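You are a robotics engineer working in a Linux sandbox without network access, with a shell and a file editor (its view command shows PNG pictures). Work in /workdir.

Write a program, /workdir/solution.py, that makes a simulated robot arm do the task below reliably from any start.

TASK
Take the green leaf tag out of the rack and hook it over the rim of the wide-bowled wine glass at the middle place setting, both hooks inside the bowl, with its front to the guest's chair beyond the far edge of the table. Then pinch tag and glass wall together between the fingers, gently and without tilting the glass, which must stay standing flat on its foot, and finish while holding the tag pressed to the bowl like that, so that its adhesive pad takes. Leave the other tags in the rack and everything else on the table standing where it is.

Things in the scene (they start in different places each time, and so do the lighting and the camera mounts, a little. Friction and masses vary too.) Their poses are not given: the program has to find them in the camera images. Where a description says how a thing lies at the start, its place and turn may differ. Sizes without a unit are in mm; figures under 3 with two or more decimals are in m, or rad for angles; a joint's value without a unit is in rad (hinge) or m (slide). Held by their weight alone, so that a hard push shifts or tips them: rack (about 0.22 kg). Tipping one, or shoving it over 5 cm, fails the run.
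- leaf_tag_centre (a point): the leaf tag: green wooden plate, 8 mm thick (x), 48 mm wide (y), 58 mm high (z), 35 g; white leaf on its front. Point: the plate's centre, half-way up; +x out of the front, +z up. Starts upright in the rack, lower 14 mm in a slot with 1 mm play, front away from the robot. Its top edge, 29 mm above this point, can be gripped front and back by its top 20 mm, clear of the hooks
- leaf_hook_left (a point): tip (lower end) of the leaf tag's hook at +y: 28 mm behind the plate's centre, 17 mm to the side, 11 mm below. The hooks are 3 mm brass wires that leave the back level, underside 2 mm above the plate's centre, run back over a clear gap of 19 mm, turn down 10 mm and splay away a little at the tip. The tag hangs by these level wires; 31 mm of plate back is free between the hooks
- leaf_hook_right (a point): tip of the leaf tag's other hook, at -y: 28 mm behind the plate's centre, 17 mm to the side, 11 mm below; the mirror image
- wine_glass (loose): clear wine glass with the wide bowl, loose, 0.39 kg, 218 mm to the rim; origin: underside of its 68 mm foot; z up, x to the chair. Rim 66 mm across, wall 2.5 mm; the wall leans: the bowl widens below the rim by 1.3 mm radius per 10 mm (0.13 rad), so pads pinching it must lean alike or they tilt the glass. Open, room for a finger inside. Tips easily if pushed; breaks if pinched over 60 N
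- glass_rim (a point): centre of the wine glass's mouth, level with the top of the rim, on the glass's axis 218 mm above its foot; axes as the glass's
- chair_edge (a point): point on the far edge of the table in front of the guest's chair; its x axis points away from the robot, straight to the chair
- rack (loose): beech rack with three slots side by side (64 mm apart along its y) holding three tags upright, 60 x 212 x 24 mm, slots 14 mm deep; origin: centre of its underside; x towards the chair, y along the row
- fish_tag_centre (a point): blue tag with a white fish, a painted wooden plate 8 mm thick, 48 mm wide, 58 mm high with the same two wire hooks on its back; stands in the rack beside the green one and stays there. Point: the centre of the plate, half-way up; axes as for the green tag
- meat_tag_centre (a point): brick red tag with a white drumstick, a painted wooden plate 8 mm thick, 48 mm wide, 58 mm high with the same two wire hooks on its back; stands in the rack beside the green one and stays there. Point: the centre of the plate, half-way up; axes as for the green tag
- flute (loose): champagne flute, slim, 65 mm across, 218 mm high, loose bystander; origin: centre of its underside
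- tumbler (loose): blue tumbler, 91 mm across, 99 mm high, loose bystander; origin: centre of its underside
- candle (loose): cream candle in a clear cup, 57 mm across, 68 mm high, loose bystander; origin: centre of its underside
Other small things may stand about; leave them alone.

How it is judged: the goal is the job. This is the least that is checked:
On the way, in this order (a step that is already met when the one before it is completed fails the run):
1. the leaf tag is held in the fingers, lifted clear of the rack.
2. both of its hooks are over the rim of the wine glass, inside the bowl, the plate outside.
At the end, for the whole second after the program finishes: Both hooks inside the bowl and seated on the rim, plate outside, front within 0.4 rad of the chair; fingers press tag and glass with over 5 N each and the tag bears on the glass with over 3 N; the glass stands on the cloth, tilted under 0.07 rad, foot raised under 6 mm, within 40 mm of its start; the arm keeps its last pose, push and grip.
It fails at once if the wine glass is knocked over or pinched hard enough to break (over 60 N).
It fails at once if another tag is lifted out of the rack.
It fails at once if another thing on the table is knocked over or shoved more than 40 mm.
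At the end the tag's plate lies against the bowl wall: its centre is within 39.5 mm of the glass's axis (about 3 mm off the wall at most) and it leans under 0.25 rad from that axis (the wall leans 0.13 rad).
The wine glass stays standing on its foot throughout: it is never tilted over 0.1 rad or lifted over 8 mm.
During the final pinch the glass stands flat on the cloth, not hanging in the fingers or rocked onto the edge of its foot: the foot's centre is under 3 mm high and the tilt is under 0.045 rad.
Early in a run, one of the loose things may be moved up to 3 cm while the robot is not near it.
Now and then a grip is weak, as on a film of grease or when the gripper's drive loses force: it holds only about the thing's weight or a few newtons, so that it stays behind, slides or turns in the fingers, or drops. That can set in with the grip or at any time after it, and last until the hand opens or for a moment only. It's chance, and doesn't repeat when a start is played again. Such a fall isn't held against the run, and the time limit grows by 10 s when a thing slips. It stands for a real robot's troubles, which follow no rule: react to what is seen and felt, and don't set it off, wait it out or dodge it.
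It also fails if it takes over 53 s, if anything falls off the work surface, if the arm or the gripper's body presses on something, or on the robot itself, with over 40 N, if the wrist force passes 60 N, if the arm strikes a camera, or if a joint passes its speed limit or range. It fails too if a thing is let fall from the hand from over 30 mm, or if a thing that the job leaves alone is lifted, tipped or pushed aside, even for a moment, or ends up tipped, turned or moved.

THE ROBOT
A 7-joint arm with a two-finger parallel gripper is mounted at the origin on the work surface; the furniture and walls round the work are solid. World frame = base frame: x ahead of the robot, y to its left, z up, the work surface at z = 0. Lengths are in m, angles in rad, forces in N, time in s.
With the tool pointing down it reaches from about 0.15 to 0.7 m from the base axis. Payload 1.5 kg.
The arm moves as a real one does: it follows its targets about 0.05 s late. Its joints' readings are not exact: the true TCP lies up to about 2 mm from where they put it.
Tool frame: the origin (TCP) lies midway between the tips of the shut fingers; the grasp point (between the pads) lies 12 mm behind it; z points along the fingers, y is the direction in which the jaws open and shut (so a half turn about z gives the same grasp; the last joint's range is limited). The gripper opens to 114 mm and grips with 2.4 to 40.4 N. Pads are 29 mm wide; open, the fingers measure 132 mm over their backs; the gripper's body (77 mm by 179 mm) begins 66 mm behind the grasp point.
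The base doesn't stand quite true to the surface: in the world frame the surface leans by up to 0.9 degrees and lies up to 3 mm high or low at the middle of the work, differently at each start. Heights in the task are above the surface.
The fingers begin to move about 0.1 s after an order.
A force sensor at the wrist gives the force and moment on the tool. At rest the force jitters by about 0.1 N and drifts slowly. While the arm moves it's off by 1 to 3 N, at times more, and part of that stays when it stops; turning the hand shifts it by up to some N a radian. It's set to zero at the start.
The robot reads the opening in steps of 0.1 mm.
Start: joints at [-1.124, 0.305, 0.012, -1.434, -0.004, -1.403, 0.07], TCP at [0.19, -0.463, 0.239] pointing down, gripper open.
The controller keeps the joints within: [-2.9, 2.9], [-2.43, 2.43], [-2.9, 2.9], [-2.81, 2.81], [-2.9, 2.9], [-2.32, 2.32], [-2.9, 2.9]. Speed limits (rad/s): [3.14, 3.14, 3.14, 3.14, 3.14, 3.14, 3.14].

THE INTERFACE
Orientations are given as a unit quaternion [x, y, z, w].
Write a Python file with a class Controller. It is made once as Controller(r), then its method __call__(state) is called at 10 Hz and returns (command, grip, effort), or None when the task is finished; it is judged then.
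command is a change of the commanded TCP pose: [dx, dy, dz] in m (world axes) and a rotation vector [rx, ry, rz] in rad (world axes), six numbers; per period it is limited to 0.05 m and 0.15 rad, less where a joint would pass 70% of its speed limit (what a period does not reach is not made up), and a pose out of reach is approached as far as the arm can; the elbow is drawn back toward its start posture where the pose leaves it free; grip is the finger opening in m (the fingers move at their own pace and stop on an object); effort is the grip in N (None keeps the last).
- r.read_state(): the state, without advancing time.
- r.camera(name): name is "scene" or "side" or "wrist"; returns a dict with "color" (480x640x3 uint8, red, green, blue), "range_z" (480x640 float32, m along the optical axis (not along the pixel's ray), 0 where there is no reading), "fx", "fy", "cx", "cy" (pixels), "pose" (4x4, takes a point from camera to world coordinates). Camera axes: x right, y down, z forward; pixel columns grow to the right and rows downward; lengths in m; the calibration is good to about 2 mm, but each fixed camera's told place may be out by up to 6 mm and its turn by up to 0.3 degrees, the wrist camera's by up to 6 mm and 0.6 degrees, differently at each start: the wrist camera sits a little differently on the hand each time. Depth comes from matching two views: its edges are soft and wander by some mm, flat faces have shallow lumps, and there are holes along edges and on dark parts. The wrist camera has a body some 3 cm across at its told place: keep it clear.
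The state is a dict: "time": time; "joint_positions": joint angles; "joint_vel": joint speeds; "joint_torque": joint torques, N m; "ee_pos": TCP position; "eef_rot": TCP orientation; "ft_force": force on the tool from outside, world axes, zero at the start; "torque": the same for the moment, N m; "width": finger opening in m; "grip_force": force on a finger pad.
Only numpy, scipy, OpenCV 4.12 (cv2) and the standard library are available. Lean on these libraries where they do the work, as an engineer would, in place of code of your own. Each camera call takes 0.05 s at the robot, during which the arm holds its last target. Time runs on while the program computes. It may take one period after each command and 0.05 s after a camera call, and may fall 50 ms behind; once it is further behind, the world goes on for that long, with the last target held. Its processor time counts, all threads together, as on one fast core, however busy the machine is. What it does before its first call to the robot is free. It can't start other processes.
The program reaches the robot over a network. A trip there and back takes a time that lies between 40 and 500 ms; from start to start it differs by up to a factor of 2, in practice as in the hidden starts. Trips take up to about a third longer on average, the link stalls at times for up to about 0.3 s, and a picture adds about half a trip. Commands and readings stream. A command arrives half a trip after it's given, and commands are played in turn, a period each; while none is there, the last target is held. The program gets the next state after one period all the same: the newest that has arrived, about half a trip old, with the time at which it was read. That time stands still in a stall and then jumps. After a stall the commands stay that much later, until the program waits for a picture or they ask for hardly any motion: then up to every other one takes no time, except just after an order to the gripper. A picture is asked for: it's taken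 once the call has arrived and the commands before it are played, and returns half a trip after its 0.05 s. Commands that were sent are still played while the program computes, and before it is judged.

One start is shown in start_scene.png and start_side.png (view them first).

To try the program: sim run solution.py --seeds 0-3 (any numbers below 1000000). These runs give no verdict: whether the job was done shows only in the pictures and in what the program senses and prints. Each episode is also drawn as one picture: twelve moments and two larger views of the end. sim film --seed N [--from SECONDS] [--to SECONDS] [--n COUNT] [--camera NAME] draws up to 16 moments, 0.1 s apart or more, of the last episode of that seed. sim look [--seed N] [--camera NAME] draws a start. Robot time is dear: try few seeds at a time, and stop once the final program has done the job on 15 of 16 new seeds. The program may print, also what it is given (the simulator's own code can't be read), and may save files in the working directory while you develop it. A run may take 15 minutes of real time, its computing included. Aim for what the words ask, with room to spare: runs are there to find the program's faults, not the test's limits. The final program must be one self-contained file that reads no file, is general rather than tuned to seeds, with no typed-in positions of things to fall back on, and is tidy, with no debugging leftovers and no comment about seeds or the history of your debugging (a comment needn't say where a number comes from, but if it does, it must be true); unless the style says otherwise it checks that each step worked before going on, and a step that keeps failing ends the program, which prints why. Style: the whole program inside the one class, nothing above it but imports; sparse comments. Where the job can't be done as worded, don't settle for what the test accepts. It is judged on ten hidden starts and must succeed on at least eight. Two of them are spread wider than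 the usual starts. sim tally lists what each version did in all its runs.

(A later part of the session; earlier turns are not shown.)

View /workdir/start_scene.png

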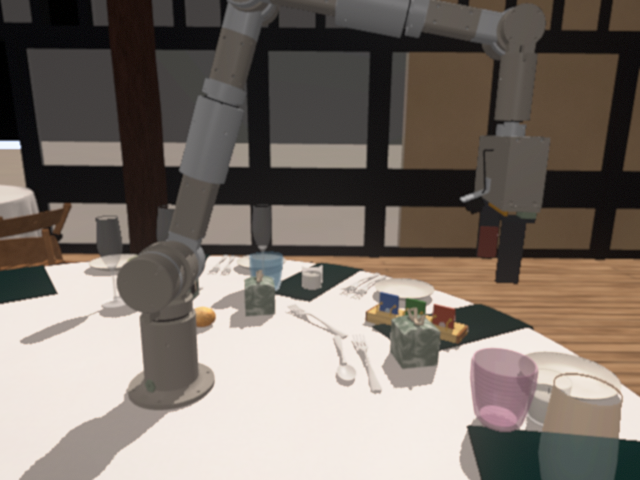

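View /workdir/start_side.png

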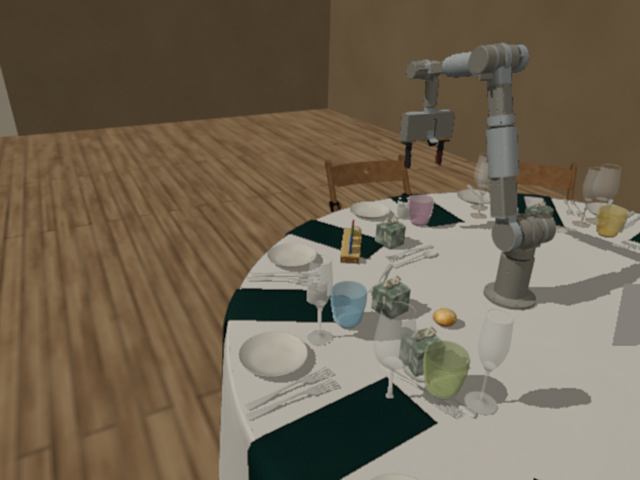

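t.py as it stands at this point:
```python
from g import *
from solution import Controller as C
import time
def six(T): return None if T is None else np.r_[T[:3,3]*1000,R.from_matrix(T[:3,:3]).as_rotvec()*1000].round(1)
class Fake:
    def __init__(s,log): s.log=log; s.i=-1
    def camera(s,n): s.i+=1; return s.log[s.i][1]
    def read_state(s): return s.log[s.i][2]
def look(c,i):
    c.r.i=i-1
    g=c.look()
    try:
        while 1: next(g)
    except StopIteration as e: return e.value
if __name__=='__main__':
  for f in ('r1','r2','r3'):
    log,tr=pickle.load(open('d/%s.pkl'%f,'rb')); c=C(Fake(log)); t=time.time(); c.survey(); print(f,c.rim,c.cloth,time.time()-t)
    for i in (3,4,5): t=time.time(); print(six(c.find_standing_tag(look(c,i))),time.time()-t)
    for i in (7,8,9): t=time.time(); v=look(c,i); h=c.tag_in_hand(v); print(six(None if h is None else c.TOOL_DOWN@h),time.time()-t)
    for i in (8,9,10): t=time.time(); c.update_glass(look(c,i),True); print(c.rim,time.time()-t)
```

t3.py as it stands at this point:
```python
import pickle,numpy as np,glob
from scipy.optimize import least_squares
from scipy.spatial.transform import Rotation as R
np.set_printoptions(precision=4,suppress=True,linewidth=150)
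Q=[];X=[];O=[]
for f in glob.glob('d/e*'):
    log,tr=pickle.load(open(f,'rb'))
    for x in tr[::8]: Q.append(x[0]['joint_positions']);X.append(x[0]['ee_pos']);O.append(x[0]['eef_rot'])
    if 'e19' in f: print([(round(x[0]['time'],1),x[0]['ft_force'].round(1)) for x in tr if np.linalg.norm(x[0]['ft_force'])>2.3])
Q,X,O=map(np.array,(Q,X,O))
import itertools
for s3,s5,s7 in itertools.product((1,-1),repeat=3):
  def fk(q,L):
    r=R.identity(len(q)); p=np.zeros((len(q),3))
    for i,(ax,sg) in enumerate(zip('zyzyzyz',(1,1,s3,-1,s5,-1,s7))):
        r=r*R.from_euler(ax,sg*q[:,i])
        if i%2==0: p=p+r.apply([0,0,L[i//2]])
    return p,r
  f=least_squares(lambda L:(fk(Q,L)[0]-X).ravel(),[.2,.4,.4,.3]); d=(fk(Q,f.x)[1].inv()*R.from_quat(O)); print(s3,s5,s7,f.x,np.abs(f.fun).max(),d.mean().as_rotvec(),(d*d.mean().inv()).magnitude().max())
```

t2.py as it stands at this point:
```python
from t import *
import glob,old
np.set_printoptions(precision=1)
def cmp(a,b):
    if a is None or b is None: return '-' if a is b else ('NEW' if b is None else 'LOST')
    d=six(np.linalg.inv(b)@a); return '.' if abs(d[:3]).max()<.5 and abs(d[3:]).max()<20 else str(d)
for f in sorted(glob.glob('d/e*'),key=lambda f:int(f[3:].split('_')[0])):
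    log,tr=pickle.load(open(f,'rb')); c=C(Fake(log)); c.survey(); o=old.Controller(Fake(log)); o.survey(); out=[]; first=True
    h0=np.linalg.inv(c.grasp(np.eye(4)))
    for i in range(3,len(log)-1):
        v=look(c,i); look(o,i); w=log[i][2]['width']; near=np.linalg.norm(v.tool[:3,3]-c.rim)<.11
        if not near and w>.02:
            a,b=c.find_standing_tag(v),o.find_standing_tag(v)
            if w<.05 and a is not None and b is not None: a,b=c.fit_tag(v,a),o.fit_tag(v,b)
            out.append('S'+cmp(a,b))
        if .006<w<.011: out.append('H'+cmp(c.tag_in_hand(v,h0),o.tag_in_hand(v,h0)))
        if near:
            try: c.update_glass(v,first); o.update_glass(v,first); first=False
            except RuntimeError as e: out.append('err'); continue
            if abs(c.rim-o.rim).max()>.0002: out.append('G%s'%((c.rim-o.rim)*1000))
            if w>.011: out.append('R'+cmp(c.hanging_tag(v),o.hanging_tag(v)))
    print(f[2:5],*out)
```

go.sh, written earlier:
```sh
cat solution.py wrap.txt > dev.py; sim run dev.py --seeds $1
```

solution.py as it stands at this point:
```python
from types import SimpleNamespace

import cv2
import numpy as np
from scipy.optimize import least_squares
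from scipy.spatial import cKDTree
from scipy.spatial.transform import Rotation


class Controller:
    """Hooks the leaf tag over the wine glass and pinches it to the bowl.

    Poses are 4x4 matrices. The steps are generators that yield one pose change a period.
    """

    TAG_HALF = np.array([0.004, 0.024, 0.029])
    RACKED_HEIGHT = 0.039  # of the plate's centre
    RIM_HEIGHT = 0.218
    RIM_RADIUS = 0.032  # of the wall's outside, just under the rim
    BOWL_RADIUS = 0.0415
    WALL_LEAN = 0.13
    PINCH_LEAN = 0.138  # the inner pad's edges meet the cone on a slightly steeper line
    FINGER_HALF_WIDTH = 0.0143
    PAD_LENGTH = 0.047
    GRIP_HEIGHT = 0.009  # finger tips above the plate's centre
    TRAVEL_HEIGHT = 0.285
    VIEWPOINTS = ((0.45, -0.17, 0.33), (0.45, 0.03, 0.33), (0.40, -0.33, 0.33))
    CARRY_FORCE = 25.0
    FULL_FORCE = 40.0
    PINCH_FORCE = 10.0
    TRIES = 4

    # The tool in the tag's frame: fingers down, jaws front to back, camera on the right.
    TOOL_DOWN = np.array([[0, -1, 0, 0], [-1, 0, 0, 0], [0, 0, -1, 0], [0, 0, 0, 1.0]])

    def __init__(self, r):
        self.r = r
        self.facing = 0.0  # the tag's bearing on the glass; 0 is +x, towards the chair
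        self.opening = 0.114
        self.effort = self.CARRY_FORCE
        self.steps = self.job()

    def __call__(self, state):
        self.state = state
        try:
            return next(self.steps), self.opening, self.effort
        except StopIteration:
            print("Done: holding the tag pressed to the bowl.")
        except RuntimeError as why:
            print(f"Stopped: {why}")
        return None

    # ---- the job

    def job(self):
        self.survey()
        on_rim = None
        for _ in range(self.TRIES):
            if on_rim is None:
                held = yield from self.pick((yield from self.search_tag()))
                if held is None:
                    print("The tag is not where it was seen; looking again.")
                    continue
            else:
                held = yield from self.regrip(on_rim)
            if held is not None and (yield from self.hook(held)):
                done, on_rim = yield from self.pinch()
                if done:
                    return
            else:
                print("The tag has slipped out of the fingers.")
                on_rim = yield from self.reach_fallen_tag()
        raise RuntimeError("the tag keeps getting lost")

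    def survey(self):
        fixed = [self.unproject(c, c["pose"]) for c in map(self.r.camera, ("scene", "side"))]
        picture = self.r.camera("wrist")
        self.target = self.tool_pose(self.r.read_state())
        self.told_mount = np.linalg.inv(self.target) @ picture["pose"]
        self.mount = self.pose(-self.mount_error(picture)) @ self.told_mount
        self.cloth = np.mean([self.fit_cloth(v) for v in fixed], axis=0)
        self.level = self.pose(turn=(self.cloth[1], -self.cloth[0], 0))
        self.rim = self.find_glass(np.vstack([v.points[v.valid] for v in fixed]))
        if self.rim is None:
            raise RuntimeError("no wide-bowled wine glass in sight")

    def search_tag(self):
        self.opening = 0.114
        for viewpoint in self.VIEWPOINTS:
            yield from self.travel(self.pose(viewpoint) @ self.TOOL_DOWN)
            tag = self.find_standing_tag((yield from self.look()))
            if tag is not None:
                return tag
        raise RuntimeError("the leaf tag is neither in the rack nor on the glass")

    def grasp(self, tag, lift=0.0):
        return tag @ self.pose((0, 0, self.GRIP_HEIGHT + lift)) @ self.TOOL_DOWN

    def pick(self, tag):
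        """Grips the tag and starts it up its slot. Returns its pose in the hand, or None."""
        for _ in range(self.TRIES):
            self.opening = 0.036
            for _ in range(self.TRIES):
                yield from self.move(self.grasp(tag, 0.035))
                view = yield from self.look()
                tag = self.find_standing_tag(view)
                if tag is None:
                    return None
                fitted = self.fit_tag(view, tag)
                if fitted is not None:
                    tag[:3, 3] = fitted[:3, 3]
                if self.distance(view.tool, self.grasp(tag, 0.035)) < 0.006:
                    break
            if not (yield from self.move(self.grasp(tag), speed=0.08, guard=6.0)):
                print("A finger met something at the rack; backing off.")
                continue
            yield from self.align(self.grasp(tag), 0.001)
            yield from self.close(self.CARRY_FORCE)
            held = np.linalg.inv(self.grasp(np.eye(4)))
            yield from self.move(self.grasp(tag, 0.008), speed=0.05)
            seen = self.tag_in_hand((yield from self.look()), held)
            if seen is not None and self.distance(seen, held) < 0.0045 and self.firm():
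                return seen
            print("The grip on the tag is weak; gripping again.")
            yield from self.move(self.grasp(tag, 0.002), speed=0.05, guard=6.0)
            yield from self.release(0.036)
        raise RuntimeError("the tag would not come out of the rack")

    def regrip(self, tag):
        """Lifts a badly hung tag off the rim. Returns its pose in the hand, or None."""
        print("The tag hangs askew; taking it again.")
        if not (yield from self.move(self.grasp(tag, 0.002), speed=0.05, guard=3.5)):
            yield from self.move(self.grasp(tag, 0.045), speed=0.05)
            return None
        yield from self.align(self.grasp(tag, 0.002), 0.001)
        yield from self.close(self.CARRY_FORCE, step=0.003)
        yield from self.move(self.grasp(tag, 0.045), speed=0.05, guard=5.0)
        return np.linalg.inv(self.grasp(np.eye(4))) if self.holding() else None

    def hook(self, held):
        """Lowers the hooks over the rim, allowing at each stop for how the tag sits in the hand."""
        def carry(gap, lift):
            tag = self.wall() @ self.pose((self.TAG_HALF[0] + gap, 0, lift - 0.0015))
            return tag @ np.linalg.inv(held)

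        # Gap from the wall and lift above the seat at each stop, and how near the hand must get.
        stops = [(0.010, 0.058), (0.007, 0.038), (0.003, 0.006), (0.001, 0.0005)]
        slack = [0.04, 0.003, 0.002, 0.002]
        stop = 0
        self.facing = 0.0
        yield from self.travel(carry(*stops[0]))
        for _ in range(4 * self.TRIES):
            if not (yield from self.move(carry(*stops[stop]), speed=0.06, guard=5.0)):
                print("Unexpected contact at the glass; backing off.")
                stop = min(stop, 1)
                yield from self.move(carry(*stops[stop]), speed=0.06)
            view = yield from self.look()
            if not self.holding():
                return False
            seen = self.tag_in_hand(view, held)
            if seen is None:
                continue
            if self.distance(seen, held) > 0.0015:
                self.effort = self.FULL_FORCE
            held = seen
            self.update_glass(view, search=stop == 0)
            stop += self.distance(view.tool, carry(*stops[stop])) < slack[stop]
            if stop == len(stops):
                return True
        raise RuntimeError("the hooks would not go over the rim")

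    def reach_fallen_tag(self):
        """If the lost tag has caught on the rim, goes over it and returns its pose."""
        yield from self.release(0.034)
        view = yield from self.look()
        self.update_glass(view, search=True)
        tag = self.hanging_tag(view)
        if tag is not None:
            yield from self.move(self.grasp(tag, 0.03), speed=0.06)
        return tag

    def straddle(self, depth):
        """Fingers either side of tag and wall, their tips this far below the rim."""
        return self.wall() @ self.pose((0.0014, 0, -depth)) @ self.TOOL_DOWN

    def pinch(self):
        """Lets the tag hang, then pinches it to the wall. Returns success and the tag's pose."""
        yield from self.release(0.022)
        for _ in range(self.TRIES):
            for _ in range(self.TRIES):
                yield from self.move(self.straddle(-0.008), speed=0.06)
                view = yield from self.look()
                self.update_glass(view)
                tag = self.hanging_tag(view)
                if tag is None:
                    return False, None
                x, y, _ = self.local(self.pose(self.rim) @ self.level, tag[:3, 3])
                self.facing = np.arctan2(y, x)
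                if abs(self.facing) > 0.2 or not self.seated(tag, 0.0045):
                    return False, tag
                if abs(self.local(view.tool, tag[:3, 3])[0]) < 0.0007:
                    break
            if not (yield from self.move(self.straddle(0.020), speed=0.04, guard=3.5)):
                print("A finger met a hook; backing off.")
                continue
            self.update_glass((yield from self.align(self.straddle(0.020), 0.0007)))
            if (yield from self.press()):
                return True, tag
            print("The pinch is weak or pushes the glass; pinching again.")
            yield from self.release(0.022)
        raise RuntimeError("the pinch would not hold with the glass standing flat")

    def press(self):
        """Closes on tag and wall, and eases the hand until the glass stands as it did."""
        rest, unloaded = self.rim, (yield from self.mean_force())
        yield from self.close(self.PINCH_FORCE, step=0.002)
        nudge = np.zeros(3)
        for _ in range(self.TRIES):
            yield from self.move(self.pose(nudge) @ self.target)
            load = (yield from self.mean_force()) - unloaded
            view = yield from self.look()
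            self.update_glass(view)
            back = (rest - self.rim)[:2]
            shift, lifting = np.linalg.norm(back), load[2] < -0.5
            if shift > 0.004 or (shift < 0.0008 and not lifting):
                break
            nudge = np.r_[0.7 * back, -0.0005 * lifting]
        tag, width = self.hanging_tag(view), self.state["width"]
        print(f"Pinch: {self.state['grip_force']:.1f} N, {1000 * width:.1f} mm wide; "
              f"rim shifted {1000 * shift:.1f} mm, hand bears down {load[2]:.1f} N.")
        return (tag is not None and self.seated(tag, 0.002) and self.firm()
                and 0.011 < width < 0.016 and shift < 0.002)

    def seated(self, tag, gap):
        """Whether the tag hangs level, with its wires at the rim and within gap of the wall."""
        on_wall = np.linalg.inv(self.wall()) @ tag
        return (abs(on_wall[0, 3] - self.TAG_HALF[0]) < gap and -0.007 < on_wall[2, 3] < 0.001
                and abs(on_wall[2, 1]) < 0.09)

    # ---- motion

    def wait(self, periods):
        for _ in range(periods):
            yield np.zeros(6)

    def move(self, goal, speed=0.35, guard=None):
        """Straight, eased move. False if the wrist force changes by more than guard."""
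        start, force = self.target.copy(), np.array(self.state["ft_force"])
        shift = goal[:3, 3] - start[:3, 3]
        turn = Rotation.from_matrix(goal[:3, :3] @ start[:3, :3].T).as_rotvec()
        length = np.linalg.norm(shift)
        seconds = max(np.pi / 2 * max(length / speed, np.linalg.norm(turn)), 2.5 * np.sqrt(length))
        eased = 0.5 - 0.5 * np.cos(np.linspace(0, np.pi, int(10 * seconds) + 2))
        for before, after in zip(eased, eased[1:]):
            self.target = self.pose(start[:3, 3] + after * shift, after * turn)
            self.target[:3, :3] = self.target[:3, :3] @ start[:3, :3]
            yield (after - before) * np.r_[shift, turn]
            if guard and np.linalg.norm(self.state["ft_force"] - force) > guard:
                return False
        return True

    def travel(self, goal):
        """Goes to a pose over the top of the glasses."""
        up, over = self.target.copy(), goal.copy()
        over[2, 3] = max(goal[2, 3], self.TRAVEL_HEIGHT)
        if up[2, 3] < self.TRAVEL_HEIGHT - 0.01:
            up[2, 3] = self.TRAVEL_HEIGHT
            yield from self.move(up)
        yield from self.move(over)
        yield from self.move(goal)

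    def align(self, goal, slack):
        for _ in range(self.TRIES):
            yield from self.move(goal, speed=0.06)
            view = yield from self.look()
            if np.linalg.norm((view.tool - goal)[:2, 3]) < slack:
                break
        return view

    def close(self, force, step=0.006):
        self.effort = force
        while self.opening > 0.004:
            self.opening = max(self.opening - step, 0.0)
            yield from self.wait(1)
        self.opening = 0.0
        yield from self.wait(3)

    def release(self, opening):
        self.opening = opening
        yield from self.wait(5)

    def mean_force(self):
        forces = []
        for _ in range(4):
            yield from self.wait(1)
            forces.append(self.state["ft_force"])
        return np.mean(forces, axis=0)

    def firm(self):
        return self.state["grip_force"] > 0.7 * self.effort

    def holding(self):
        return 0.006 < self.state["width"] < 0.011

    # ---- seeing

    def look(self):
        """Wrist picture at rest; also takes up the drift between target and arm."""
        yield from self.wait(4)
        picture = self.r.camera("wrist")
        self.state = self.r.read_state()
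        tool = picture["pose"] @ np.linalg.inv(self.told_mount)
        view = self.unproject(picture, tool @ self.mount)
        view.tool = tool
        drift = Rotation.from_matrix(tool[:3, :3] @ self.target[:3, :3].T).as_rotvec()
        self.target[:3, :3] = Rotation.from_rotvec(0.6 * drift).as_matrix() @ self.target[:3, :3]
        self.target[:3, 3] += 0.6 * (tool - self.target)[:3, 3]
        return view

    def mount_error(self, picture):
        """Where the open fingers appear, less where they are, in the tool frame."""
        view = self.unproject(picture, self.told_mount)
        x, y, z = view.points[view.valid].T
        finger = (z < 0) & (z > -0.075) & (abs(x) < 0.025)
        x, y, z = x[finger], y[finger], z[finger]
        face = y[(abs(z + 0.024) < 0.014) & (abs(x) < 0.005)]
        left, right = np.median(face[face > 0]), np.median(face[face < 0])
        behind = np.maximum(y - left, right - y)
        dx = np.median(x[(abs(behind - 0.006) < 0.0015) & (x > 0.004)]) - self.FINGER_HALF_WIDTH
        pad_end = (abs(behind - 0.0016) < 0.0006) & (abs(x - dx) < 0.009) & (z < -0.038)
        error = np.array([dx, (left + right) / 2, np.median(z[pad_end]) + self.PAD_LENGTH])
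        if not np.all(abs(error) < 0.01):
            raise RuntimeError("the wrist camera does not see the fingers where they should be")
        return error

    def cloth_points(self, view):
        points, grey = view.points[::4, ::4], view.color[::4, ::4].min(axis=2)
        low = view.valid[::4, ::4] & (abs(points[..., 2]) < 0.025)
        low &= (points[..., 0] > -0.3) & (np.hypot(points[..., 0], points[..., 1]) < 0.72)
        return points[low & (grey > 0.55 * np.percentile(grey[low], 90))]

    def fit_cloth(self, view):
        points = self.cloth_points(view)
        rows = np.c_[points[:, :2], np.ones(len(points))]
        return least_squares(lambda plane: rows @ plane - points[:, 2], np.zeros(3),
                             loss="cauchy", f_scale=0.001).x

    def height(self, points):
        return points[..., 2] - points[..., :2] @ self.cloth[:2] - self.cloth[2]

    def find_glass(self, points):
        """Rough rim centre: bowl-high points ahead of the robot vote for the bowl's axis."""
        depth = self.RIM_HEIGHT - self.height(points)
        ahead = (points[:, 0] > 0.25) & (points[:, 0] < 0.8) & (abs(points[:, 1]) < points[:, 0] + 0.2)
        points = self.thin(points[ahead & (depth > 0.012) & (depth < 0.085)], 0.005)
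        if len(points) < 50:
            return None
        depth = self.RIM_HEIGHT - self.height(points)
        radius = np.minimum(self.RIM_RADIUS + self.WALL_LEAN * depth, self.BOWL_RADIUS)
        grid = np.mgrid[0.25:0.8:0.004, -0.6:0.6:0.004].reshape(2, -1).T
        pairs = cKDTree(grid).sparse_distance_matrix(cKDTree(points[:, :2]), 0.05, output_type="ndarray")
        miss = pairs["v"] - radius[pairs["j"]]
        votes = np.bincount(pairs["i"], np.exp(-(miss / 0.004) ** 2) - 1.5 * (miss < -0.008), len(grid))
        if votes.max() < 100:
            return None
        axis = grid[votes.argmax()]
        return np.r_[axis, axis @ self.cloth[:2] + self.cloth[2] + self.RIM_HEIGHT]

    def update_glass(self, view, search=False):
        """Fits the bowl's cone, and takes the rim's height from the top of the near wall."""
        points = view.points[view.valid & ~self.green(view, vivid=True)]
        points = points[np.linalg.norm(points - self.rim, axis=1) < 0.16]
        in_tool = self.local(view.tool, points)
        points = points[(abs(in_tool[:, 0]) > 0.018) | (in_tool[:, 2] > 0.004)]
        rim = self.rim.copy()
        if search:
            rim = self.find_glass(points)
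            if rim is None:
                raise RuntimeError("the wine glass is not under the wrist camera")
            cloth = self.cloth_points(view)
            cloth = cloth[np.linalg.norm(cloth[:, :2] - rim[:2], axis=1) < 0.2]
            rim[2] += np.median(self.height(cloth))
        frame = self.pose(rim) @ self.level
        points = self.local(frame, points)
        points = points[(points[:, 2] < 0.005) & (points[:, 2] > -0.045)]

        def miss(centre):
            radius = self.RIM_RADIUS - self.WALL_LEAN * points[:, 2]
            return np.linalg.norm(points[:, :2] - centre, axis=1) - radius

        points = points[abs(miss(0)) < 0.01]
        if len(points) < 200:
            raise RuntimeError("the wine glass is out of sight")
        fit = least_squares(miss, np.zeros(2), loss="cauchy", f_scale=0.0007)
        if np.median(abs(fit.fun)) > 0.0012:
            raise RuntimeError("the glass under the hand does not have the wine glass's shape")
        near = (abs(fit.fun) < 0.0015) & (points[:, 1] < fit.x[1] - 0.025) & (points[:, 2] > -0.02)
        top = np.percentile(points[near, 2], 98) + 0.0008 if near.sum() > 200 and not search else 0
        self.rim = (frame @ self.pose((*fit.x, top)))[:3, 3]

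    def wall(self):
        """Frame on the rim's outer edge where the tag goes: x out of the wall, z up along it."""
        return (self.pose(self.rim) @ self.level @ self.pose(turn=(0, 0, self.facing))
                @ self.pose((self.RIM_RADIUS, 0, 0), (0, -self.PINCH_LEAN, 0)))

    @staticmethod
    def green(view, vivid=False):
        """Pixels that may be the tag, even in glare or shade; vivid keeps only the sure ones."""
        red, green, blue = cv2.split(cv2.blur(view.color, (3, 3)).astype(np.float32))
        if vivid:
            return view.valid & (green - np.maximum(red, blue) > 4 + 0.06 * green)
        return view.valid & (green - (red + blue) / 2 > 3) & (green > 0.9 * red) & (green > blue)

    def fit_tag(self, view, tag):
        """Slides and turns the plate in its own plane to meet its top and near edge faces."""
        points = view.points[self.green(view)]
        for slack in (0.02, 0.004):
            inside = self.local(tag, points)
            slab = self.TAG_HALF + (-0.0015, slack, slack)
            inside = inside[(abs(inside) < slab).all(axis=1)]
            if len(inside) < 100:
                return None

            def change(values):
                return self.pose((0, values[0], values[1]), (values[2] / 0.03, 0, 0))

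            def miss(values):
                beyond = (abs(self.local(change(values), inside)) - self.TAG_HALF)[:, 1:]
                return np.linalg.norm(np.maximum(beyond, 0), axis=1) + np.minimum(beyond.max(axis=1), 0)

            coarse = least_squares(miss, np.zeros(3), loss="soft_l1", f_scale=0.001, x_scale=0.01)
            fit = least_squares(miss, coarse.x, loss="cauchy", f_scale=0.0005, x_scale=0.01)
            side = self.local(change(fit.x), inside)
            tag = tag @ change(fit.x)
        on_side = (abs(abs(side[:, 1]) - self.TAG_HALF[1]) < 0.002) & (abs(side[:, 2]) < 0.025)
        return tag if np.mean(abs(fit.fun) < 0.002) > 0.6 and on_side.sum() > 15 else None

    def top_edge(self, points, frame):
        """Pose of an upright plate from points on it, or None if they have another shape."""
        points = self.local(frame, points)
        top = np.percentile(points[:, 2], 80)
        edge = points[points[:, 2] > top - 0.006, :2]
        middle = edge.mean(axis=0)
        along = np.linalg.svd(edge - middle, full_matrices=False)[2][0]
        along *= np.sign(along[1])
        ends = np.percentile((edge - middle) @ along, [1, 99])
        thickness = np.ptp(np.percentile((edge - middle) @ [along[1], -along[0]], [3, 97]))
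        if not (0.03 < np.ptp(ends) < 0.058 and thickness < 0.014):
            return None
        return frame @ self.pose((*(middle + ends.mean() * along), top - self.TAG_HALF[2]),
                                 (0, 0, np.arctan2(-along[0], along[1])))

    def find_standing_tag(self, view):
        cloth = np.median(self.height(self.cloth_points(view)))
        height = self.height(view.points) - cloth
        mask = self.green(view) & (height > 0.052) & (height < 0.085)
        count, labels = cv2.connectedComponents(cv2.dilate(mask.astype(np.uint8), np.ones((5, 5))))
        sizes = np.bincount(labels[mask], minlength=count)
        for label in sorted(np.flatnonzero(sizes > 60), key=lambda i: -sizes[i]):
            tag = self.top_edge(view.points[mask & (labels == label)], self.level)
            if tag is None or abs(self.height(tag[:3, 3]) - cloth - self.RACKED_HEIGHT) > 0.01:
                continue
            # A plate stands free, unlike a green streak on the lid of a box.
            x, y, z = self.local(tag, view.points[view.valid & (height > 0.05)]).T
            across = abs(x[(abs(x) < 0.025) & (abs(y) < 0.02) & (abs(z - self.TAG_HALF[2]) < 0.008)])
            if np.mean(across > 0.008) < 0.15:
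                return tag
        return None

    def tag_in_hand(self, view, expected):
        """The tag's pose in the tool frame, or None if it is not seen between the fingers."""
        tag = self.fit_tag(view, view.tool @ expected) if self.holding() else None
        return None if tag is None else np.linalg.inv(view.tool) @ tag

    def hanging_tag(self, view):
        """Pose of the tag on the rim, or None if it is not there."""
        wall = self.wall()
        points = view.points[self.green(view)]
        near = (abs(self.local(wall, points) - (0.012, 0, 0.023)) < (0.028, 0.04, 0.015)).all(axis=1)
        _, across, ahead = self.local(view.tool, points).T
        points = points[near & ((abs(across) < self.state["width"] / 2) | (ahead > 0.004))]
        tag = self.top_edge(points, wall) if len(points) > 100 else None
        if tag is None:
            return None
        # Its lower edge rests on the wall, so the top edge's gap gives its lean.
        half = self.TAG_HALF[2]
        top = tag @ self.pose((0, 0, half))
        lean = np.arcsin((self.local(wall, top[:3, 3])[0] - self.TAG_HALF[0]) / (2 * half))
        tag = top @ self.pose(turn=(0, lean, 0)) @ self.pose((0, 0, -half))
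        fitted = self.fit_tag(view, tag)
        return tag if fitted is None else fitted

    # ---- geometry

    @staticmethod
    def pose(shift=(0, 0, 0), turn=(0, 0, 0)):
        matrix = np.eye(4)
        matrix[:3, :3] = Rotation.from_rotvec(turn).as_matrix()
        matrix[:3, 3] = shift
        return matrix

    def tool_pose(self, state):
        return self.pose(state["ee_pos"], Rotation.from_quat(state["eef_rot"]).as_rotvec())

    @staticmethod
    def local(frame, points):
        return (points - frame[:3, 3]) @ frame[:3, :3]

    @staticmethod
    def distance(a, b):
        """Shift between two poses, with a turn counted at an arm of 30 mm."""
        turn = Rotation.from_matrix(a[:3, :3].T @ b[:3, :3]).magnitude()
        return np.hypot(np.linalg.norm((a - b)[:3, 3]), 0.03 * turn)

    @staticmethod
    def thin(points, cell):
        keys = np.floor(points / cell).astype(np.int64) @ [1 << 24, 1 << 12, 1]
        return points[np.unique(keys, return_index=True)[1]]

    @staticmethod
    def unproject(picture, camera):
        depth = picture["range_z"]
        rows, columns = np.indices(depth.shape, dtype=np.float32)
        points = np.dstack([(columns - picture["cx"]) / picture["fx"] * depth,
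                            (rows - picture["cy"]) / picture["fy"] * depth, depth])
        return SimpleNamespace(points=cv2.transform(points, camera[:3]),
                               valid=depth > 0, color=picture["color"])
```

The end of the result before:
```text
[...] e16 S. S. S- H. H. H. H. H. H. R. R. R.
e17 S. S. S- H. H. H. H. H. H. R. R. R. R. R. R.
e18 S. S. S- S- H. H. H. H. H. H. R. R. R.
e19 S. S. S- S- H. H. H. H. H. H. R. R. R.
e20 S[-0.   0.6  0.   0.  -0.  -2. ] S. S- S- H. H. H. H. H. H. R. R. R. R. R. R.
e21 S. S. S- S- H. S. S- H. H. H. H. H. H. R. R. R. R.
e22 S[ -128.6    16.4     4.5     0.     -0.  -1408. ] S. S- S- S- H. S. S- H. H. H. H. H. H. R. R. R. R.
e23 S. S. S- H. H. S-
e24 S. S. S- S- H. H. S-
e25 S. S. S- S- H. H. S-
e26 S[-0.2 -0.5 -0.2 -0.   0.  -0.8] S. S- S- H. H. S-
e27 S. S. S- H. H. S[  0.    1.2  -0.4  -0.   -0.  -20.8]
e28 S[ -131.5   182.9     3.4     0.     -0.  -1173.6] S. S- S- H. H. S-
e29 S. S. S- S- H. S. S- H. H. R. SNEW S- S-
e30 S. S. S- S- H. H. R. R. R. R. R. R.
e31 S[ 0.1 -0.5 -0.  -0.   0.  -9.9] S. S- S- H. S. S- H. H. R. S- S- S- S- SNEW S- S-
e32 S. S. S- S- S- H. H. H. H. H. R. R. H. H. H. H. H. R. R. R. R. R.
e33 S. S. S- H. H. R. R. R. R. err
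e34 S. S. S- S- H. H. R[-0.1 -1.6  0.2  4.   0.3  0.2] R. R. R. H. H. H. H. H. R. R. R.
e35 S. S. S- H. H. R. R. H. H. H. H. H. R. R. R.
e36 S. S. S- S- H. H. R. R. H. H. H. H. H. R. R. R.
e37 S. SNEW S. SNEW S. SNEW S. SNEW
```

```bash
cd /workdir; cat > t3.py <<'E'
from t import *
import glob
rows=[]
for f in sorted(glob.glob('d/e*'),key=lambda f:int(f[3:].split('_')[0])):
    log,tr=pickle.load(open(f,'rb')); c=self=C(Fake(log)); c.survey(); T=c.find_standing_tag(look(c,4))
    for i in range(2,len(log)-1):
        view=look(c,i)
        if log[i][2]['width']<.03: continue
        cloth = np.median(self.height(self.cloth_points(view)))
        height = self.height(view.points) - cloth
        mask = self.green(view) & (height > 0.052) & (height < 0.085)
        count, labels = cv2.connectedComponents(cv2.dilate(mask.astype(np.uint8), np.ones((5, 5))))
        sizes = np.bincount(labels[mask], minlength=count)
        for label in np.flatnonzero(sizes > 60):
            m=mask & (labels == label); tag = self.top_edge(view.points[m], self.level)
            if tag is None or abs(self.height(tag[:3, 3]) - cloth - self.RACKED_HEIGHT) > 0.01: continue
            x, y, z = self.local(tag, view.points[view.valid & (height > 0.05)]).T
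            across = abs(x[(abs(x) < 0.025) & (abs(y) < 0.02) & (abs(z - self.TAG_HALF[2]) < 0.008)])
            r,g,b=view.color[m].astype(float).T; e=(g-(r+b)/2)/g
            rows.append((np.linalg.norm((tag-T)[:2,3])<.04,np.mean(across>.008),np.percentile(e,50),np.percentile(e,85),c.green(view,True)[m].mean(),six(tag)[5]/1000))
A=np.array(rows); np.set_printoptions(precision=2)
for k in (1,0): B=A[A[:,0]==k,1:]; print(k,len(B),'\n',np.percentile(B,[0,5,50,95,100],axis=0))
E
python3 t3.py
```

```text
1 143 
 [[ 0.    0.08  0.11  0.01 -0.35]
 [ 0.    0.25  0.33  0.74 -0.28]
 [ 0.05  0.42  0.46  0.95 -0.11]
 [ 0.4   0.44  0.48  0.97  0.1 ]
 [ 0.41  0.45  0.51  0.98  0.7 ]]
0 19 
 [[ 0.    0.02  0.03  0.   -1.56]
 [ 0.    0.03  0.04  0.   -1.5 ]
 [ 0.01  0.07  0.12  0.   -0.23]
 [ 0.05  0.31  0.34  0.92  1.52]
 [ 0.05  0.32  0.34  0.95  1.53]]
```

```bash
cd /workdir; cat >> t3.py <<'E'
E
python3 - <<'E'
s=open('/workdir/t3.py').read()
s=s.replace("A=np.array(rows)","            if (rows[-1][0] and rows[-1][3]<.3) or (not rows[-1][0] and rows[-1][3]>.1): print(f[2:5],i,six(tag),np.round(rows[-1],2),m.sum(),np.median(view.color[m],axis=0))\nA=np.array(rows)")
open('/workdir/t3.py','w').write(s)
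E
python3 t3.py
```

```text
e14 3 [ 488.1  -78.    33.6    3.4    9.1 -110.8] [ 1.    0.    0.27  0.29  0.83 -0.11] 212 [62. 83. 60.]
e18 3 [ 455.5  -86.7   32.8   13.7   -0.4 -305.7] [ 1.    0.    0.25  0.28  0.75 -0.31] 240 [70. 89. 65.]
e22 3 [  342.7    47.1    43.7   -14.5     6.5 -1557.5] [ 0.    0.02  0.07  0.1   0.   -1.56] 264 [59.5 63.5 58. ]
e29 3 [  347.2    38.6    37.3     6.9    -4.  -1461.9] [ 0.    0.01  0.07  0.11  0.   -1.46] 135 [64. 70. 66.]
e31 18 [  349.     42.5    35.7    13.3    -9.1 -1396. ] [ 0.    0.    0.08  0.11  0.   -1.4 ] 114 [52.5 56.  51. ]
e32 4 [ 354.3   30.4   39.7  -12.7    5.8 1007.4] [0.   0.01 0.07 0.12 0.   1.01] 235 [51. 55. 50.]
e33 3 [ 347.5   42.1   36.2   -7.7  -14.5 1520.2] [0.   0.01 0.07 0.12 0.   1.52] 152 [56.5 61.  54.5]
e34 3 [ 348.6   37.2   37.7   -3.5   -7.3 1525.5] [0.   0.02 0.07 0.1  0.   1.53] 152 [63.  70.  65.5]
e35 3 [ 347.5   42.1   36.2   -7.7  -14.5 1520.2] [0.   0.01 0.07 0.12 0.   1.52] 152 [56.5 61.  54.5]
e37 3 [ 480.9 -217.3   33.8    8.6  -10.2 -225.9] [ 0.    0.    0.31  0.34  0.89 -0.23] 252 [ 92.  128.5  84.5]
e37 4 [ 340.  -307.3   36.2    3.4  -13.1  660.9] [1.   0.   0.08 0.11 0.01 0.66] 3800 [57. 62. 57.]
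e37 4 [ 481.  -217.5   34.1    8.6  -10.2 -230.4] [ 0.    0.04  0.19  0.32  0.45 -0.23] 1354 [ 90. 102.  74.]
e37 5 [ 480.7 -217.5   33.9    8.6  -10.2 -233.2] [ 0.    0.    0.31  0.34  0.95 -0.23] 231 [ 92. 130.  86.]
e37 6 [ 340.9 -307.7   35.5    3.3  -13.2  680.5] [1.   0.   0.08 0.11 0.01 0.68] 3312 [56. 61. 57.]
e37 6 [ 481.  -217.4   34.2    8.6  -10.2 -234.7] [ 0.    0.05  0.19  0.31  0.44 -0.23] 1380 [ 90. 102.  74.]
e37 7 [ 481.1 -216.8   34.1    8.6  -10.2 -216.7] [ 0.    0.    0.32  0.34  0.92 -0.22] 238 [ 92. 131.  86.]
e37 8 [ 341.3 -308.2   35.4    3.6  -13.   629.3] [1.   0.   0.08 0.11 0.01 0.63] 3360 [56. 61. 57.]
e37 8 [ 481.  -217.7   34.2    8.6  -10.2 -231.4] [ 0.    0.05  0.19  0.31  0.44 -0.23] 1367 [ 91. 102.  74.]
e37 9 [ 481.2 -217.    33.9    8.7  -10.1 -241.8] [ 0.    0.    0.31  0.34  0.88 -0.24] 249 [ 93. 129.  86.]
e37 10 [ 340.4 -306.8   35.4    3.2  -13.2  704.1] [1.   0.   0.08 0.11 0.01 0.7 ] 3343 [56. 61. 56.]
e37 10 [ 481.1 -217.5   34.1    8.6  -10.2 -232.6] [ 0.    0.05  0.18  0.31  0.43 -0.23] 1386 [ 91. 103.  75.]
1 143 
 [[ 0.    0.08  0.11  0.01 -0.35]
 [ 0.    0.25  0.33  0.74 -0.28]
 [ 0.05  0.42  0.46  0.95 -0.11]
 [ 0.4   0.44  0.48  0.97  0.1 ]
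 [ 0.41  0.45  0.51  0.98  0.7 ]]
0 19 
 [[ 0.    0.02  0.03  0.   -1.56]
 [ 0.    0.03  0.04  0.   -1.5 ]
 [ 0.01  0.07  0.12  0.   -0.23]
 [ 0.05  0.31  0.34  0.92  1.52]
 [ 0.05  0.32  0.34  0.95  1.53]]
```

```bash
cd /workdir; python3 - <<'E'
s=open('solution.py').read()
def rep(a,b):
    global s
    assert a in s,a
    s=s.replace(a,b)
rep('''        for label in sorted(np.flatnonzero(sizes > 60), key=lambda i: -sizes[i]):
''','''        vivid = np.bincount(labels[mask & self.green(view, vivid=True)], minlength=count)
        for label in sorted(np.flatnonzero((sizes > 60) & (vivid > 0.1 * sizes)), key=lambda i: -vivid[i]):
''')
open('solution.py','w').write(s)
E
python3 t2.py | grep -n "NEW\|LOST\|[0-9][0-9]\.[0-9] .*\]" ; sim run solution.py --seeds 106,200-206 | grep -v "printed:"
```

```text
34:e37 S. SNEW S. SNEW S. SNEW S. SNEW
seed 106: ran (27.34 s, 0.17 s of it while the program computed)
  peaks (forces smoothed over 0.04 s; joint_speed as a share of its limit): {'wrist_N': 5.42, 'joint_speed': 0.37}
    Pinch: 9.3 N, 13.9 mm wide; rim shifted 0.5 mm, hand bears down 5.0 N.
    Done: holding the tag pressed to the bowl.
seed 200: ran (27.12 s, 0.15 s of it while the program computed)
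  peaks (forces smoothed over 0.04 s; joint_speed as a share of its limit): {'wrist_N': 6.79, 'joint_speed': 0.38}
    Pinch: 9.3 N, 13.5 mm wide; rim shifted 1.1 mm, hand bears down 6.4 N.
    Done: holding the tag pressed to the bowl.
seed 201: ran (28.17 s, 0.15 s of it while the program computed)
  peaks (forces smoothed over 0.04 s; joint_speed as a share of its limit): {'wrist_N': 5.48, 'joint_speed': 0.37}
    Pinch: 9.5 N, 13.1 mm wide; rim shifted 1.2 mm, hand bears down 1.2 N.
    Done: holding the tag pressed to the bowl.
seed 202: ran (23.29 s, 0.2 s of it while the program computed)
  peaks (forces smoothed over 0.04 s; joint_speed as a share of its limit): {'wrist_N': 1.79, 'joint_speed': 0.37}
    Pinch: 9.2 N, 13.2 mm wide; rim shifted 0.8 mm, hand bears down 0.4 N.
    Done: holding the tag pressed to the bowl.
seed 203: ran (26.37 s, 0.2 s of it while the program computed)
  peaks (forces smoothed over 0.04 s; joint_speed as a share of its limit): {'wrist_N': 5.75, 'joint_speed': 0.37}
    Pinch: 9.4 N, 14.1 mm wide; rim shifted 1.9 mm, hand bears down 3.8 N.
    Done: holding the tag pressed to the bowl.
seed 204: ran (23.37 s, 0.12 s of it while the program computed)
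  peaks (forces smoothed over 0.04 s; joint_speed as a share of its limit): {'wrist_N': 1.95, 'joint_speed': 0.37}
    Pinch: 9.3 N, 13.1 mm wide; rim shifted 0.2 mm, hand bears down 0.5 N.
    Done: holding the tag pressed to the bowl.
seed 205: ran (26.67 s, 0.17 s of it while the program computed)
  peaks (forces smoothed over 0.04 s; joint_speed as a share of its limit): {'wrist_N': 2.77, 'joint_speed': 0.37}
    Pinch: 9.3 N, 14.0 mm wide; rim shifted 0.7 mm, hand bears down -1.2 N.
    Done: holding the tag pressed to the bowl.
seed 206: ran (23.04 s, 0.22 s of it while the program computed)
  peaks (forces smoothed over 0.04 s; joint_speed as a share of its limit): {'wrist_N': 1.91, 'joint_speed': 0.38}
    Pinch: 9.2 N, 13.1 mm wide; rim shifted 0.8 mm, hand bears down 0.2 N.
    Done: holding the tag pressed to the bowl.
seed 106 drawn, picture: /workdir/pics/film_54_106.png
seed 200 drawn, picture: /workdir/pics/film_54_200.png
seed 201 drawn, picture: /workdir/pics/film_54_201.png
seed 202 drawn, picture: /workdir/pics/film_54_202.png
seed 203 drawn, picture: /workdir/pics/film_54_203.png
seed 204 drawn, picture: /workdir/pics/film_54_204.png
seed 205 drawn, picture: /workdir/pics/film_54_205.png
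seed 206 drawn, picture: /workdir/pics/film_54_206.png
8 run
```

```bash
cd /workdir; bash go.sh 200,203 | grep -v "held\|stand" | cut -c1-140; cat > t3.py <<'E'
from t import *
import glob,os
for f in sorted(glob.glob('d/e*'),key=os.path.getmtime)[-2:]:
  log,tr=pickle.load(open(f,'rb')); print(f)
  for st,T,w in tr[-56::2]: print('%.2f'%st['time'],(T[:3,3]*1000).round(1),(st['ee_pos']*1000).round(1),st['ft_force'].round(1),round(st['width'],4))
E
python3 t3.py
```

```text
seed 200: ran (32.15 s, 0.18 s of it while the program computed)
  peaks (forces smoothed over 0.04 s; joint_speed as a share of its limit): {'wrist_N': 6.0, 'joint_speed': 0.38}
  printed:
    The grip on the tag is weak; gripping again.
    18.4 #11 rim [499.8 188.2 216. ] tool/wall [12.5  4.4 67.3  4.9 -1.3  1.9] F [-0.2  0.  -0.5]
    19.6 #12 rim [499.8 188.2 215.3] tool/wall [10.7 -2.  45.7 -0.5  1.  -1. ] F [-0.3  0.1 -0.4]
    21.1 #13 rim [499.7 188.4 215.8] tool/wall [ 7.  -1.3 13.   3.6 -0.1 -0.6] F [-0.  -0.1 -0.3]
    21.8 #14 rim [499.7 188.5 216.2] tool/wall [ 5.6 -0.9  8.3  1.  -1.5 -0.9] F [-0.  -0.1 -0.3]
    23.1 #15 rim [499.7 188.5 216. ] tool/wall [ 1.8  0.1  7.8 -0.1  0.3 -0.8] F [-0.  -0.  -0.1]
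    23.1 #15 hang [ 6.2  0.6 -2.2 -8.3 77.3 19.9] 0.022032
    24.8 #16 rim [499.7 188.7 216.6] tool/wall [  1.1  -0.3 -20.4   0.1  -0.1   0.7] F [ 0.1  0.  -0.1]
    27.5 #17 rim [499.5 189.3 216.8] tool/wall [  1.4  -0.7 -20.5   0.4  -0.3   0.6] F [-0.4 -0.4 -1.5]
    28.5 #18 rim [500.  189.2 216.7] tool/wall [  1.5  -0.9 -20.5   0.9  -1.9   0.5] F [-0.5  0.  -0.6]
    29.6 #19 rim [500.5 189.1 216.6] tool/wall [  1.3  -1.1 -20.4   1.2  -3.5  -0.4] F [0.3 0.5 3. ]
    30.6 #20 rim [500.6 189.1 216.6] tool/wall [  1.4  -1.  -20.6   1.4  -5.4   0.8] F [0.3 0.5 5.4]
    30.6 #20 hang [ 4.1 -0.4 -1.9 -2.8  5.4 11.2] 0.013464
    Pinch: 9.4 N, 13.5 mm wide; rim shifted 1.0 mm, hand bears down 5.8 N.
    Done: holding the tag pressed to the bowl.
    30.6 #20 end 0.013464 9.423153044569972 [0.25 0.53 5.43] [ 0.44  0.38 -0.   -1.46 -0.07 -1.16  2.01]
    dips [(8.1, 0.0), (9.3, 2.0), (12.9, 0.0)]
    d/e39_2823.pkl
seed 203: ran (26.52 s, 0.21 s of it while the program computed)
  peaks (forces smoothed over 0.04 s; joint_speed as a share of its limit): {'wrist_N': 6.68, 'joint_speed': 0.37}
  printed:
    12.6 #8 rim [530.3 152.1 216.1] tool/wall [21.7  1.3 68.2 -1.8  0.1  3.4] F [-0.2  0.5 -0.4]
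    14.0 #9 rim [530.2 152.3 215.5] tool/wall [11.2 -1.7 46.1  0.  -0.2 -1.6] F [-0.2  0.1 -0.4]
    15.4 #10 rim [530.3 152.4 216.1] tool/wall [ 6.9 -0.9 12.7 -4.2  0.2 -1.1] F [-0.2  0.2 -0.2]
    16.2 #11 rim [530.3 152.5 216.4] tool/wall [ 5.5 -0.4  7.8  1.8 -0.7 -0. ] F [-0.2  0.2  0.5]
    17.4 #12 rim [530.5 152.5 216.4] tool/wall [ 1.2 -0.1  7.7 -0.3  0.7 -0.4] F [ 0.  -0.  -0.4]
    17.4 #12 hang [  5.9   0.6  -2.3 -14.3  66.1  16.1] 0.022032
    19.2 #13 rim [530.4 152.7 217.2] tool/wall [  1.4  -0.2 -20.4   0.2  -0.5   0.2] F [-0.1  0.1  0.1]
    21.8 #14 rim [530.5 153.5 217.4] tool/wall [  1.2  -0.7 -20.7   0.5  -0.3   0.1] F [-0.8 -0.3 -1.2]
    22.9 #15 rim [531.2 153.1 217.1] tool/wall [  1.2  -1.  -20.2   0.8  -2.2  -4.3] F [-0.9  0.1 -1.1]
    23.9 #16 rim [532.  153.1 216.9] tool/wall [  1.4  -0.9 -20.5   1.6  -6.8  -0. ] F [0.9 0.4 5.5]
    25.0 #17 rim [531.3 152.8 217. ] tool/wall [  1.2  -0.9 -20.4   1.3  -6.9  -0.2] F [1.1 0.6 6.3]
    25.0 #17 hang [  4.1   0.   -2.1 -28.2   6.2   4.9] 0.013974
    Pinch: 9.4 N, 14.0 mm wide; rim shifted 0.9 mm, hand bears down 6.5 N.
    Done: holding the tag pressed to the bowl.
    25.0 #17 end 0.013974 9.400138954038226 [1.09 0.64 6.34] [ 0.34  0.42  0.01 -1.4  -0.07 -1.18  1.93]
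    dips [(8.0, 0.0)]
    d/e38_2824.pkl
seed 200 drawn, picture: /workdir/pics/film_56_200.png
seed 203 drawn, picture: /workdir/pics/film_56_203.png
2 run
d/e38_2824.pkl
18.73 [566.8 152.9 197.1] [566.8 152.9 197.4] [-0.1  0.2  0.1] 0.022
18.93 [566.8 152.9 197.1] [566.7 152.9 197.5] [-0.1  0.2  0.1] 0.022
19.27 [566.7 152.9 197.3] [566.7 152.8 197.2] [-0.3  0.1  0.1] 0.022
19.48 [566.7 152.9 197.3] [566.6 152.8 197.1] [-0.1  0.   0.2] 0.022
19.68 [566.7 152.9 197.3] [566.5 152.8 197.1] [-0.1  0.   0. ] 0.022
19.88 [566.7 152.9 197.3] [566.4 152.8 197. ] [-0.2 -0.1  0.1] 0.0193
20.07 [566.7 152.9 197.3] [566.5 152.7 197. ] [-0.  -0.1  0.2] 0.0153
20.27 [566.7 152.9 197.3] [566.2 152.4 197.1] [-0.4 -0.2  1.3] 0.014
20.48 [566.7 152.9 197.3] [566.2 152.5 197.1] [-0.3 -0.1  0.9] 0.014
20.68 [566.7 152.9 197.3] [566.4 152.5 197.1] [-0.6 -0.3  0.4] 0.014
20.88 [566.7 152.9 197.3] [566.4 152.7 197.1] [-0.7 -0.5  0.1] 0.014
21.07 [566.7 152.9 197.3] [566.6 152.9 197.1] [-0.6 -0.4 -0.3] 0.014
21.27 [566.7 152.9 197.3] [566.6 153.  197.1] [-0.9 -0.4 -0.7] 0.014
21.48 [566.7 152.9 197.3] [566.6 153.1 197.2] [-0.8 -0.3 -1. ] 0.014
21.68 [566.6 152.5 196.8] [566.7 153.1 197.3] [-0.9 -0.2 -1.1] 0.014
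22.03 [566.6 152.5 196.8] [567.2 153.1 197.4] [-0.8  0.1 -1.5] 0.014
22.23 [566.6 152.5 196.8] [567.3 152.9 197.5] [-0.7  0.2 -1.1] 0.014
22.43 [566.6 152.5 196.8] [567.3 152.8 197.5] [-0.6  0.2 -1.2] 0.014
22.63 [566.6 152.5 196.8] [567.4 152.6 197.5] [-0.6  0.3 -1.2] 0.014
22.98 [566.5 152.2 196.7] [567.4 152.4 197.5] [-0.6  0.4 -1.1] 0.014
23.18 [566.5 152.2 196.7] [567.8 152.4 197.3] [0.1 0.4 1.6] 0.014
23.38 [566.5 152.2 196.7] [567.8 152.4 197.3] [0.4 0.6 3.7] 0.014
23.58 [566.5 152.2 196.7] [568.3 152.6 197.1] [0.6 0.6 4.8] 0.0141
23.78 [566.5 152.2 196.9] [568.3 152.6 197.1] [0.8 0.5 5.7] 0.0141
24.13 [566.5 152.2 196.9] [567.6 152.3 197.2] [0.8 0.8 6.8] 0.014
24.33 [566.5 152.2 196.9] [567.5 152.3 197.2] [1.1 0.7 6.6] 0.014
24.53 [566.5 152.2 196.9] [567.5 152.3 197.2] [1.  0.5 6.5] 0.014
24.73 [566.5 152.2 196.9] [567.5 152.3 197.2] [1.1 0.6 6.5] 0.014
d/e39_2823.pkl
24.37 [536.2 189.  197. ] [536.1 189.  197.4] [0.  0.  0.1] 0.022
24.57 [536.2 189.  197. ] [536.  188.9 197.3] [ 0.1 -0.1 -0. ] 0.022
24.92 [536.  188.9 197.1] [535.9 188.9 197.1] [-0.  -0.1 -0.2] 0.022
25.12 [536.  188.9 197.1] [535.8 188.8 197.1] [ 0.1 -0.1 -0. ] 0.022
25.32 [536.  188.9 197.1] [535.6 188.7 196.8] [ 0.  -0.1 -0.1] 0.022
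25.52 [536.  188.9 197.1] [535.5 188.7 196.7] [ 0.1 -0.2 -0.1] 0.0193
25.72 [536.  188.9 197.1] [535.9 188.7 197. ] [-0.1 -0.3 -0. ] 0.0153
25.92 [536.  188.9 197.1] [535.7 188.5 197.2] [-0.2 -0.3  0.2] 0.0135
26.12 [536.  188.9 197.1] [535.8 188.6 197.2] [-0.1 -0.5  0.1] 0.0135
26.32 [536.  188.9 197.1] [535.9 188.7 197.2] [-0.4 -0.6 -0.1] 0.0135
26.52 [536.  188.9 197.1] [535.9 188.8 197.2] [-0.5 -0.5 -0.4] 0.0135
26.72 [536.  188.9 197.1] [536.  188.9 197.2] [-0.5 -0.6 -0.7] 0.0135
26.92 [536.  188.9 197.1] [536.  189.  197.2] [-0.6 -0.5 -1. ] 0.0135
27.12 [536.  188.9 197.1] [536.  189.1 197.2] [-0.5 -0.4 -1.1] 0.0135
27.32 [536.1 188.6 196.7] [536.  189.1 197.3] [-0.5 -0.5 -1.2] 0.0135
27.67 [536.1 188.6 196.7] [536.4 189.1 197.3] [-0.5 -0.4 -1.9] 0.0135
27.87 [536.1 188.6 196.7] [536.5 188.9 197.3] [-0.5 -0.2 -1.4] 0.0135
28.07 [536.1 188.6 196.7] [536.7 188.8 197.3] [-0.5  0.1 -0.9] 0.0135
28.27 [536.1 188.6 196.7] [536.7 188.8 197.3] [-0.5  0.1 -0.8] 0.0135
28.62 [536.2 188.3 196.5] [536.7 188.8 197.3] [-0.5  0.  -0.5] 0.0135
28.82 [536.2 188.3 196.5] [536.8 188.5 197.3] [-0.6 -0.  -0.8] 0.0135
29.02 [536.2 188.3 196.5] [536.9 188.5 197.2] [-0.4  0.1 -0.1] 0.0135
29.22 [536.2 188.3 196.5] [536.9 188.5 197.2] [-0.2  0.5  1.2] 0.0135
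29.42 [536.1 188.1 196.9] [537.  188.5 197.2] [0.3 0.4 2.2] 0.0135
29.77 [536.1 188.1 196.9] [537.3 188.6 197. ] [0.2 0.7 5.8] 0.0135
29.97 [536.1 188.1 196.9] [537.2 188.6 197. ] [0.2 0.5 5.6] 0.0135
30.17 [536.1 188.1 196.9] [537.2 188.6 197. ] [0.2 0.5 5.5] 0.0135
30.37 [536.1 188.1 196.9] [537.2 188.6 197. ] [0.3 0.6 5.6] 0.0135
```

```bash
cd /workdir; python3 - <<'E'
s=open('solution.py').read()
def rep(a,b):
    global s
    assert a in s,a
    s=s.replace(a,b)
a=s.index("    def press(self):"); b=s.index("    def seated(")
s=s[:a]+'''    def press(self):
        """Closes on tag and wall. True if the pinch holds and the glass stands as it did."""
        rest, unloaded = self.rim, (yield from self.mean_force())
        yield from self.close(self.PINCH_FORCE, step=0.002)
        load = (yield from self.mean_force()) - unloaded
        view = yield from self.look()
        self.update_glass(view)
        tag, width, shift = self.hanging_tag(view), self.state["width"], np.linalg.norm(self.rim - rest)
        print(f"Pinch: {self.state['grip_force']:.1f} N, {1000 * width:.1f} mm wide; "
              f"rim shifted {1000 * shift:.1f} mm, hand bears down {load[2]:.1f} N.")
        return (tag is not None and self.seated(tag, 0.002) and self.firm()
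                and 0.011 < width < 0.016 and shift < 0.002)

'''+s[b:]
rep('''        yield from self.release(0.022)
        for _ in range(self.TRIES):
''','''        for _ in range(self.TRIES):
            yield from self.release(0.022)
''')
rep('''pinching again.")
            yield from self.release(0.022)
''','''pinching again.")
''')
rep("The pinch is weak or pushes the glass; pinching again.","The pinch is weak or pushes the glass.")
rep('''                print("A finger met a hook; backing off.")
''','''                print("A finger met a hook; backing off.")
                yield from self.move(self.straddle(-0.008), speed=0.06)
''')
open('solution.py','w').write(s)
E
sim run solution.py --seeds 300-307 | grep -v "printed:\|drawn"
```

```text
seed 300: ran (23.29 s, 0.27 s of it while the program computed)
  peaks (forces smoothed over 0.04 s; joint_speed as a share of its limit): {'wrist_N': 2.07, 'joint_speed': 0.37}
    Pinch: 9.1 N, 14.0 mm wide; rim shifted 0.7 mm, hand bears down 1.3 N.
    Done: holding the tag pressed to the bowl.
seed 301: ran (20.07 s, 0.1 s of it while the program computed)
  peaks (forces smoothed over 0.04 s; joint_speed as a share of its limit): {'wrist_N': 1.29, 'joint_speed': 0.37}
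    The tag is not where it was seen; looking again.
    The tag is not where it was seen; looking again.
    The tag is not where it was seen; looking again.
    The tag is not where it was seen; looking again.
    Stopped: the tag keeps getting lost
seed 302: ran (24.07 s, 0.21 s of it while the program computed)
  peaks (forces smoothed over 0.04 s; joint_speed as a share of its limit): {'wrist_N': 1.2, 'joint_speed': 0.38}
    Pinch: 9.2 N, 13.0 mm wide; rim shifted 1.2 mm, hand bears down 0.4 N.
    Done: holding the tag pressed to the bowl.
seed 303: ran (24.51 s, 0.14 s of it while the program computed)
  peaks (forces smoothed over 0.04 s; joint_speed as a share of its limit): {'wrist_N': 1.57, 'joint_speed': 0.37}
    Pinch: 9.2 N, 12.8 mm wide; rim shifted 0.9 mm, hand bears down 0.3 N.
    Done: holding the tag pressed to the bowl.
seed 304: ran (23.12 s, 0.18 s of it while the program computed)
  peaks (forces smoothed over 0.04 s; joint_speed as a share of its limit): {'wrist_N': 1.48, 'joint_speed': 0.37}
    Pinch: 9.4 N, 12.0 mm wide; rim shifted 1.1 mm, hand bears down -0.4 N.
    Done: holding the tag pressed to the bowl.
seed 305: ran (23.54 s, 0.14 s of it while the program computed)
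  peaks (forces smoothed over 0.04 s; joint_speed as a share of its limit): {'wrist_N': 1.66, 'joint_speed': 0.37}
    Pinch: 9.2 N, 14.0 mm wide; rim shifted 0.8 mm, hand bears down 0.5 N.
    Done: holding the tag pressed to the bowl.
seed 306: ran (24.84 s, 0.2 s of it while the program computed)
  peaks (forces smoothed over 0.04 s; joint_speed as a share of its limit): {'wrist_N': 1.43, 'joint_speed': 0.37}
    Pinch: 9.2 N, 14.0 mm wide; rim shifted 0.8 mm, hand bears down -0.1 N.
    Done: holding the tag pressed to the bowl.
seed 307: ran (22.07 s, 0.15 s of it while the program computed)
  peaks (forces smoothed over 0.04 s; joint_speed as a share of its limit): {'wrist_N': 2.27, 'joint_speed': 0.37}
    Pinch: 9.2 N, 13.0 mm wide; rim shifted 0.6 mm, hand bears down 1.7 N.
    Done: holding the tag pressed to the bowl.
8 run
```

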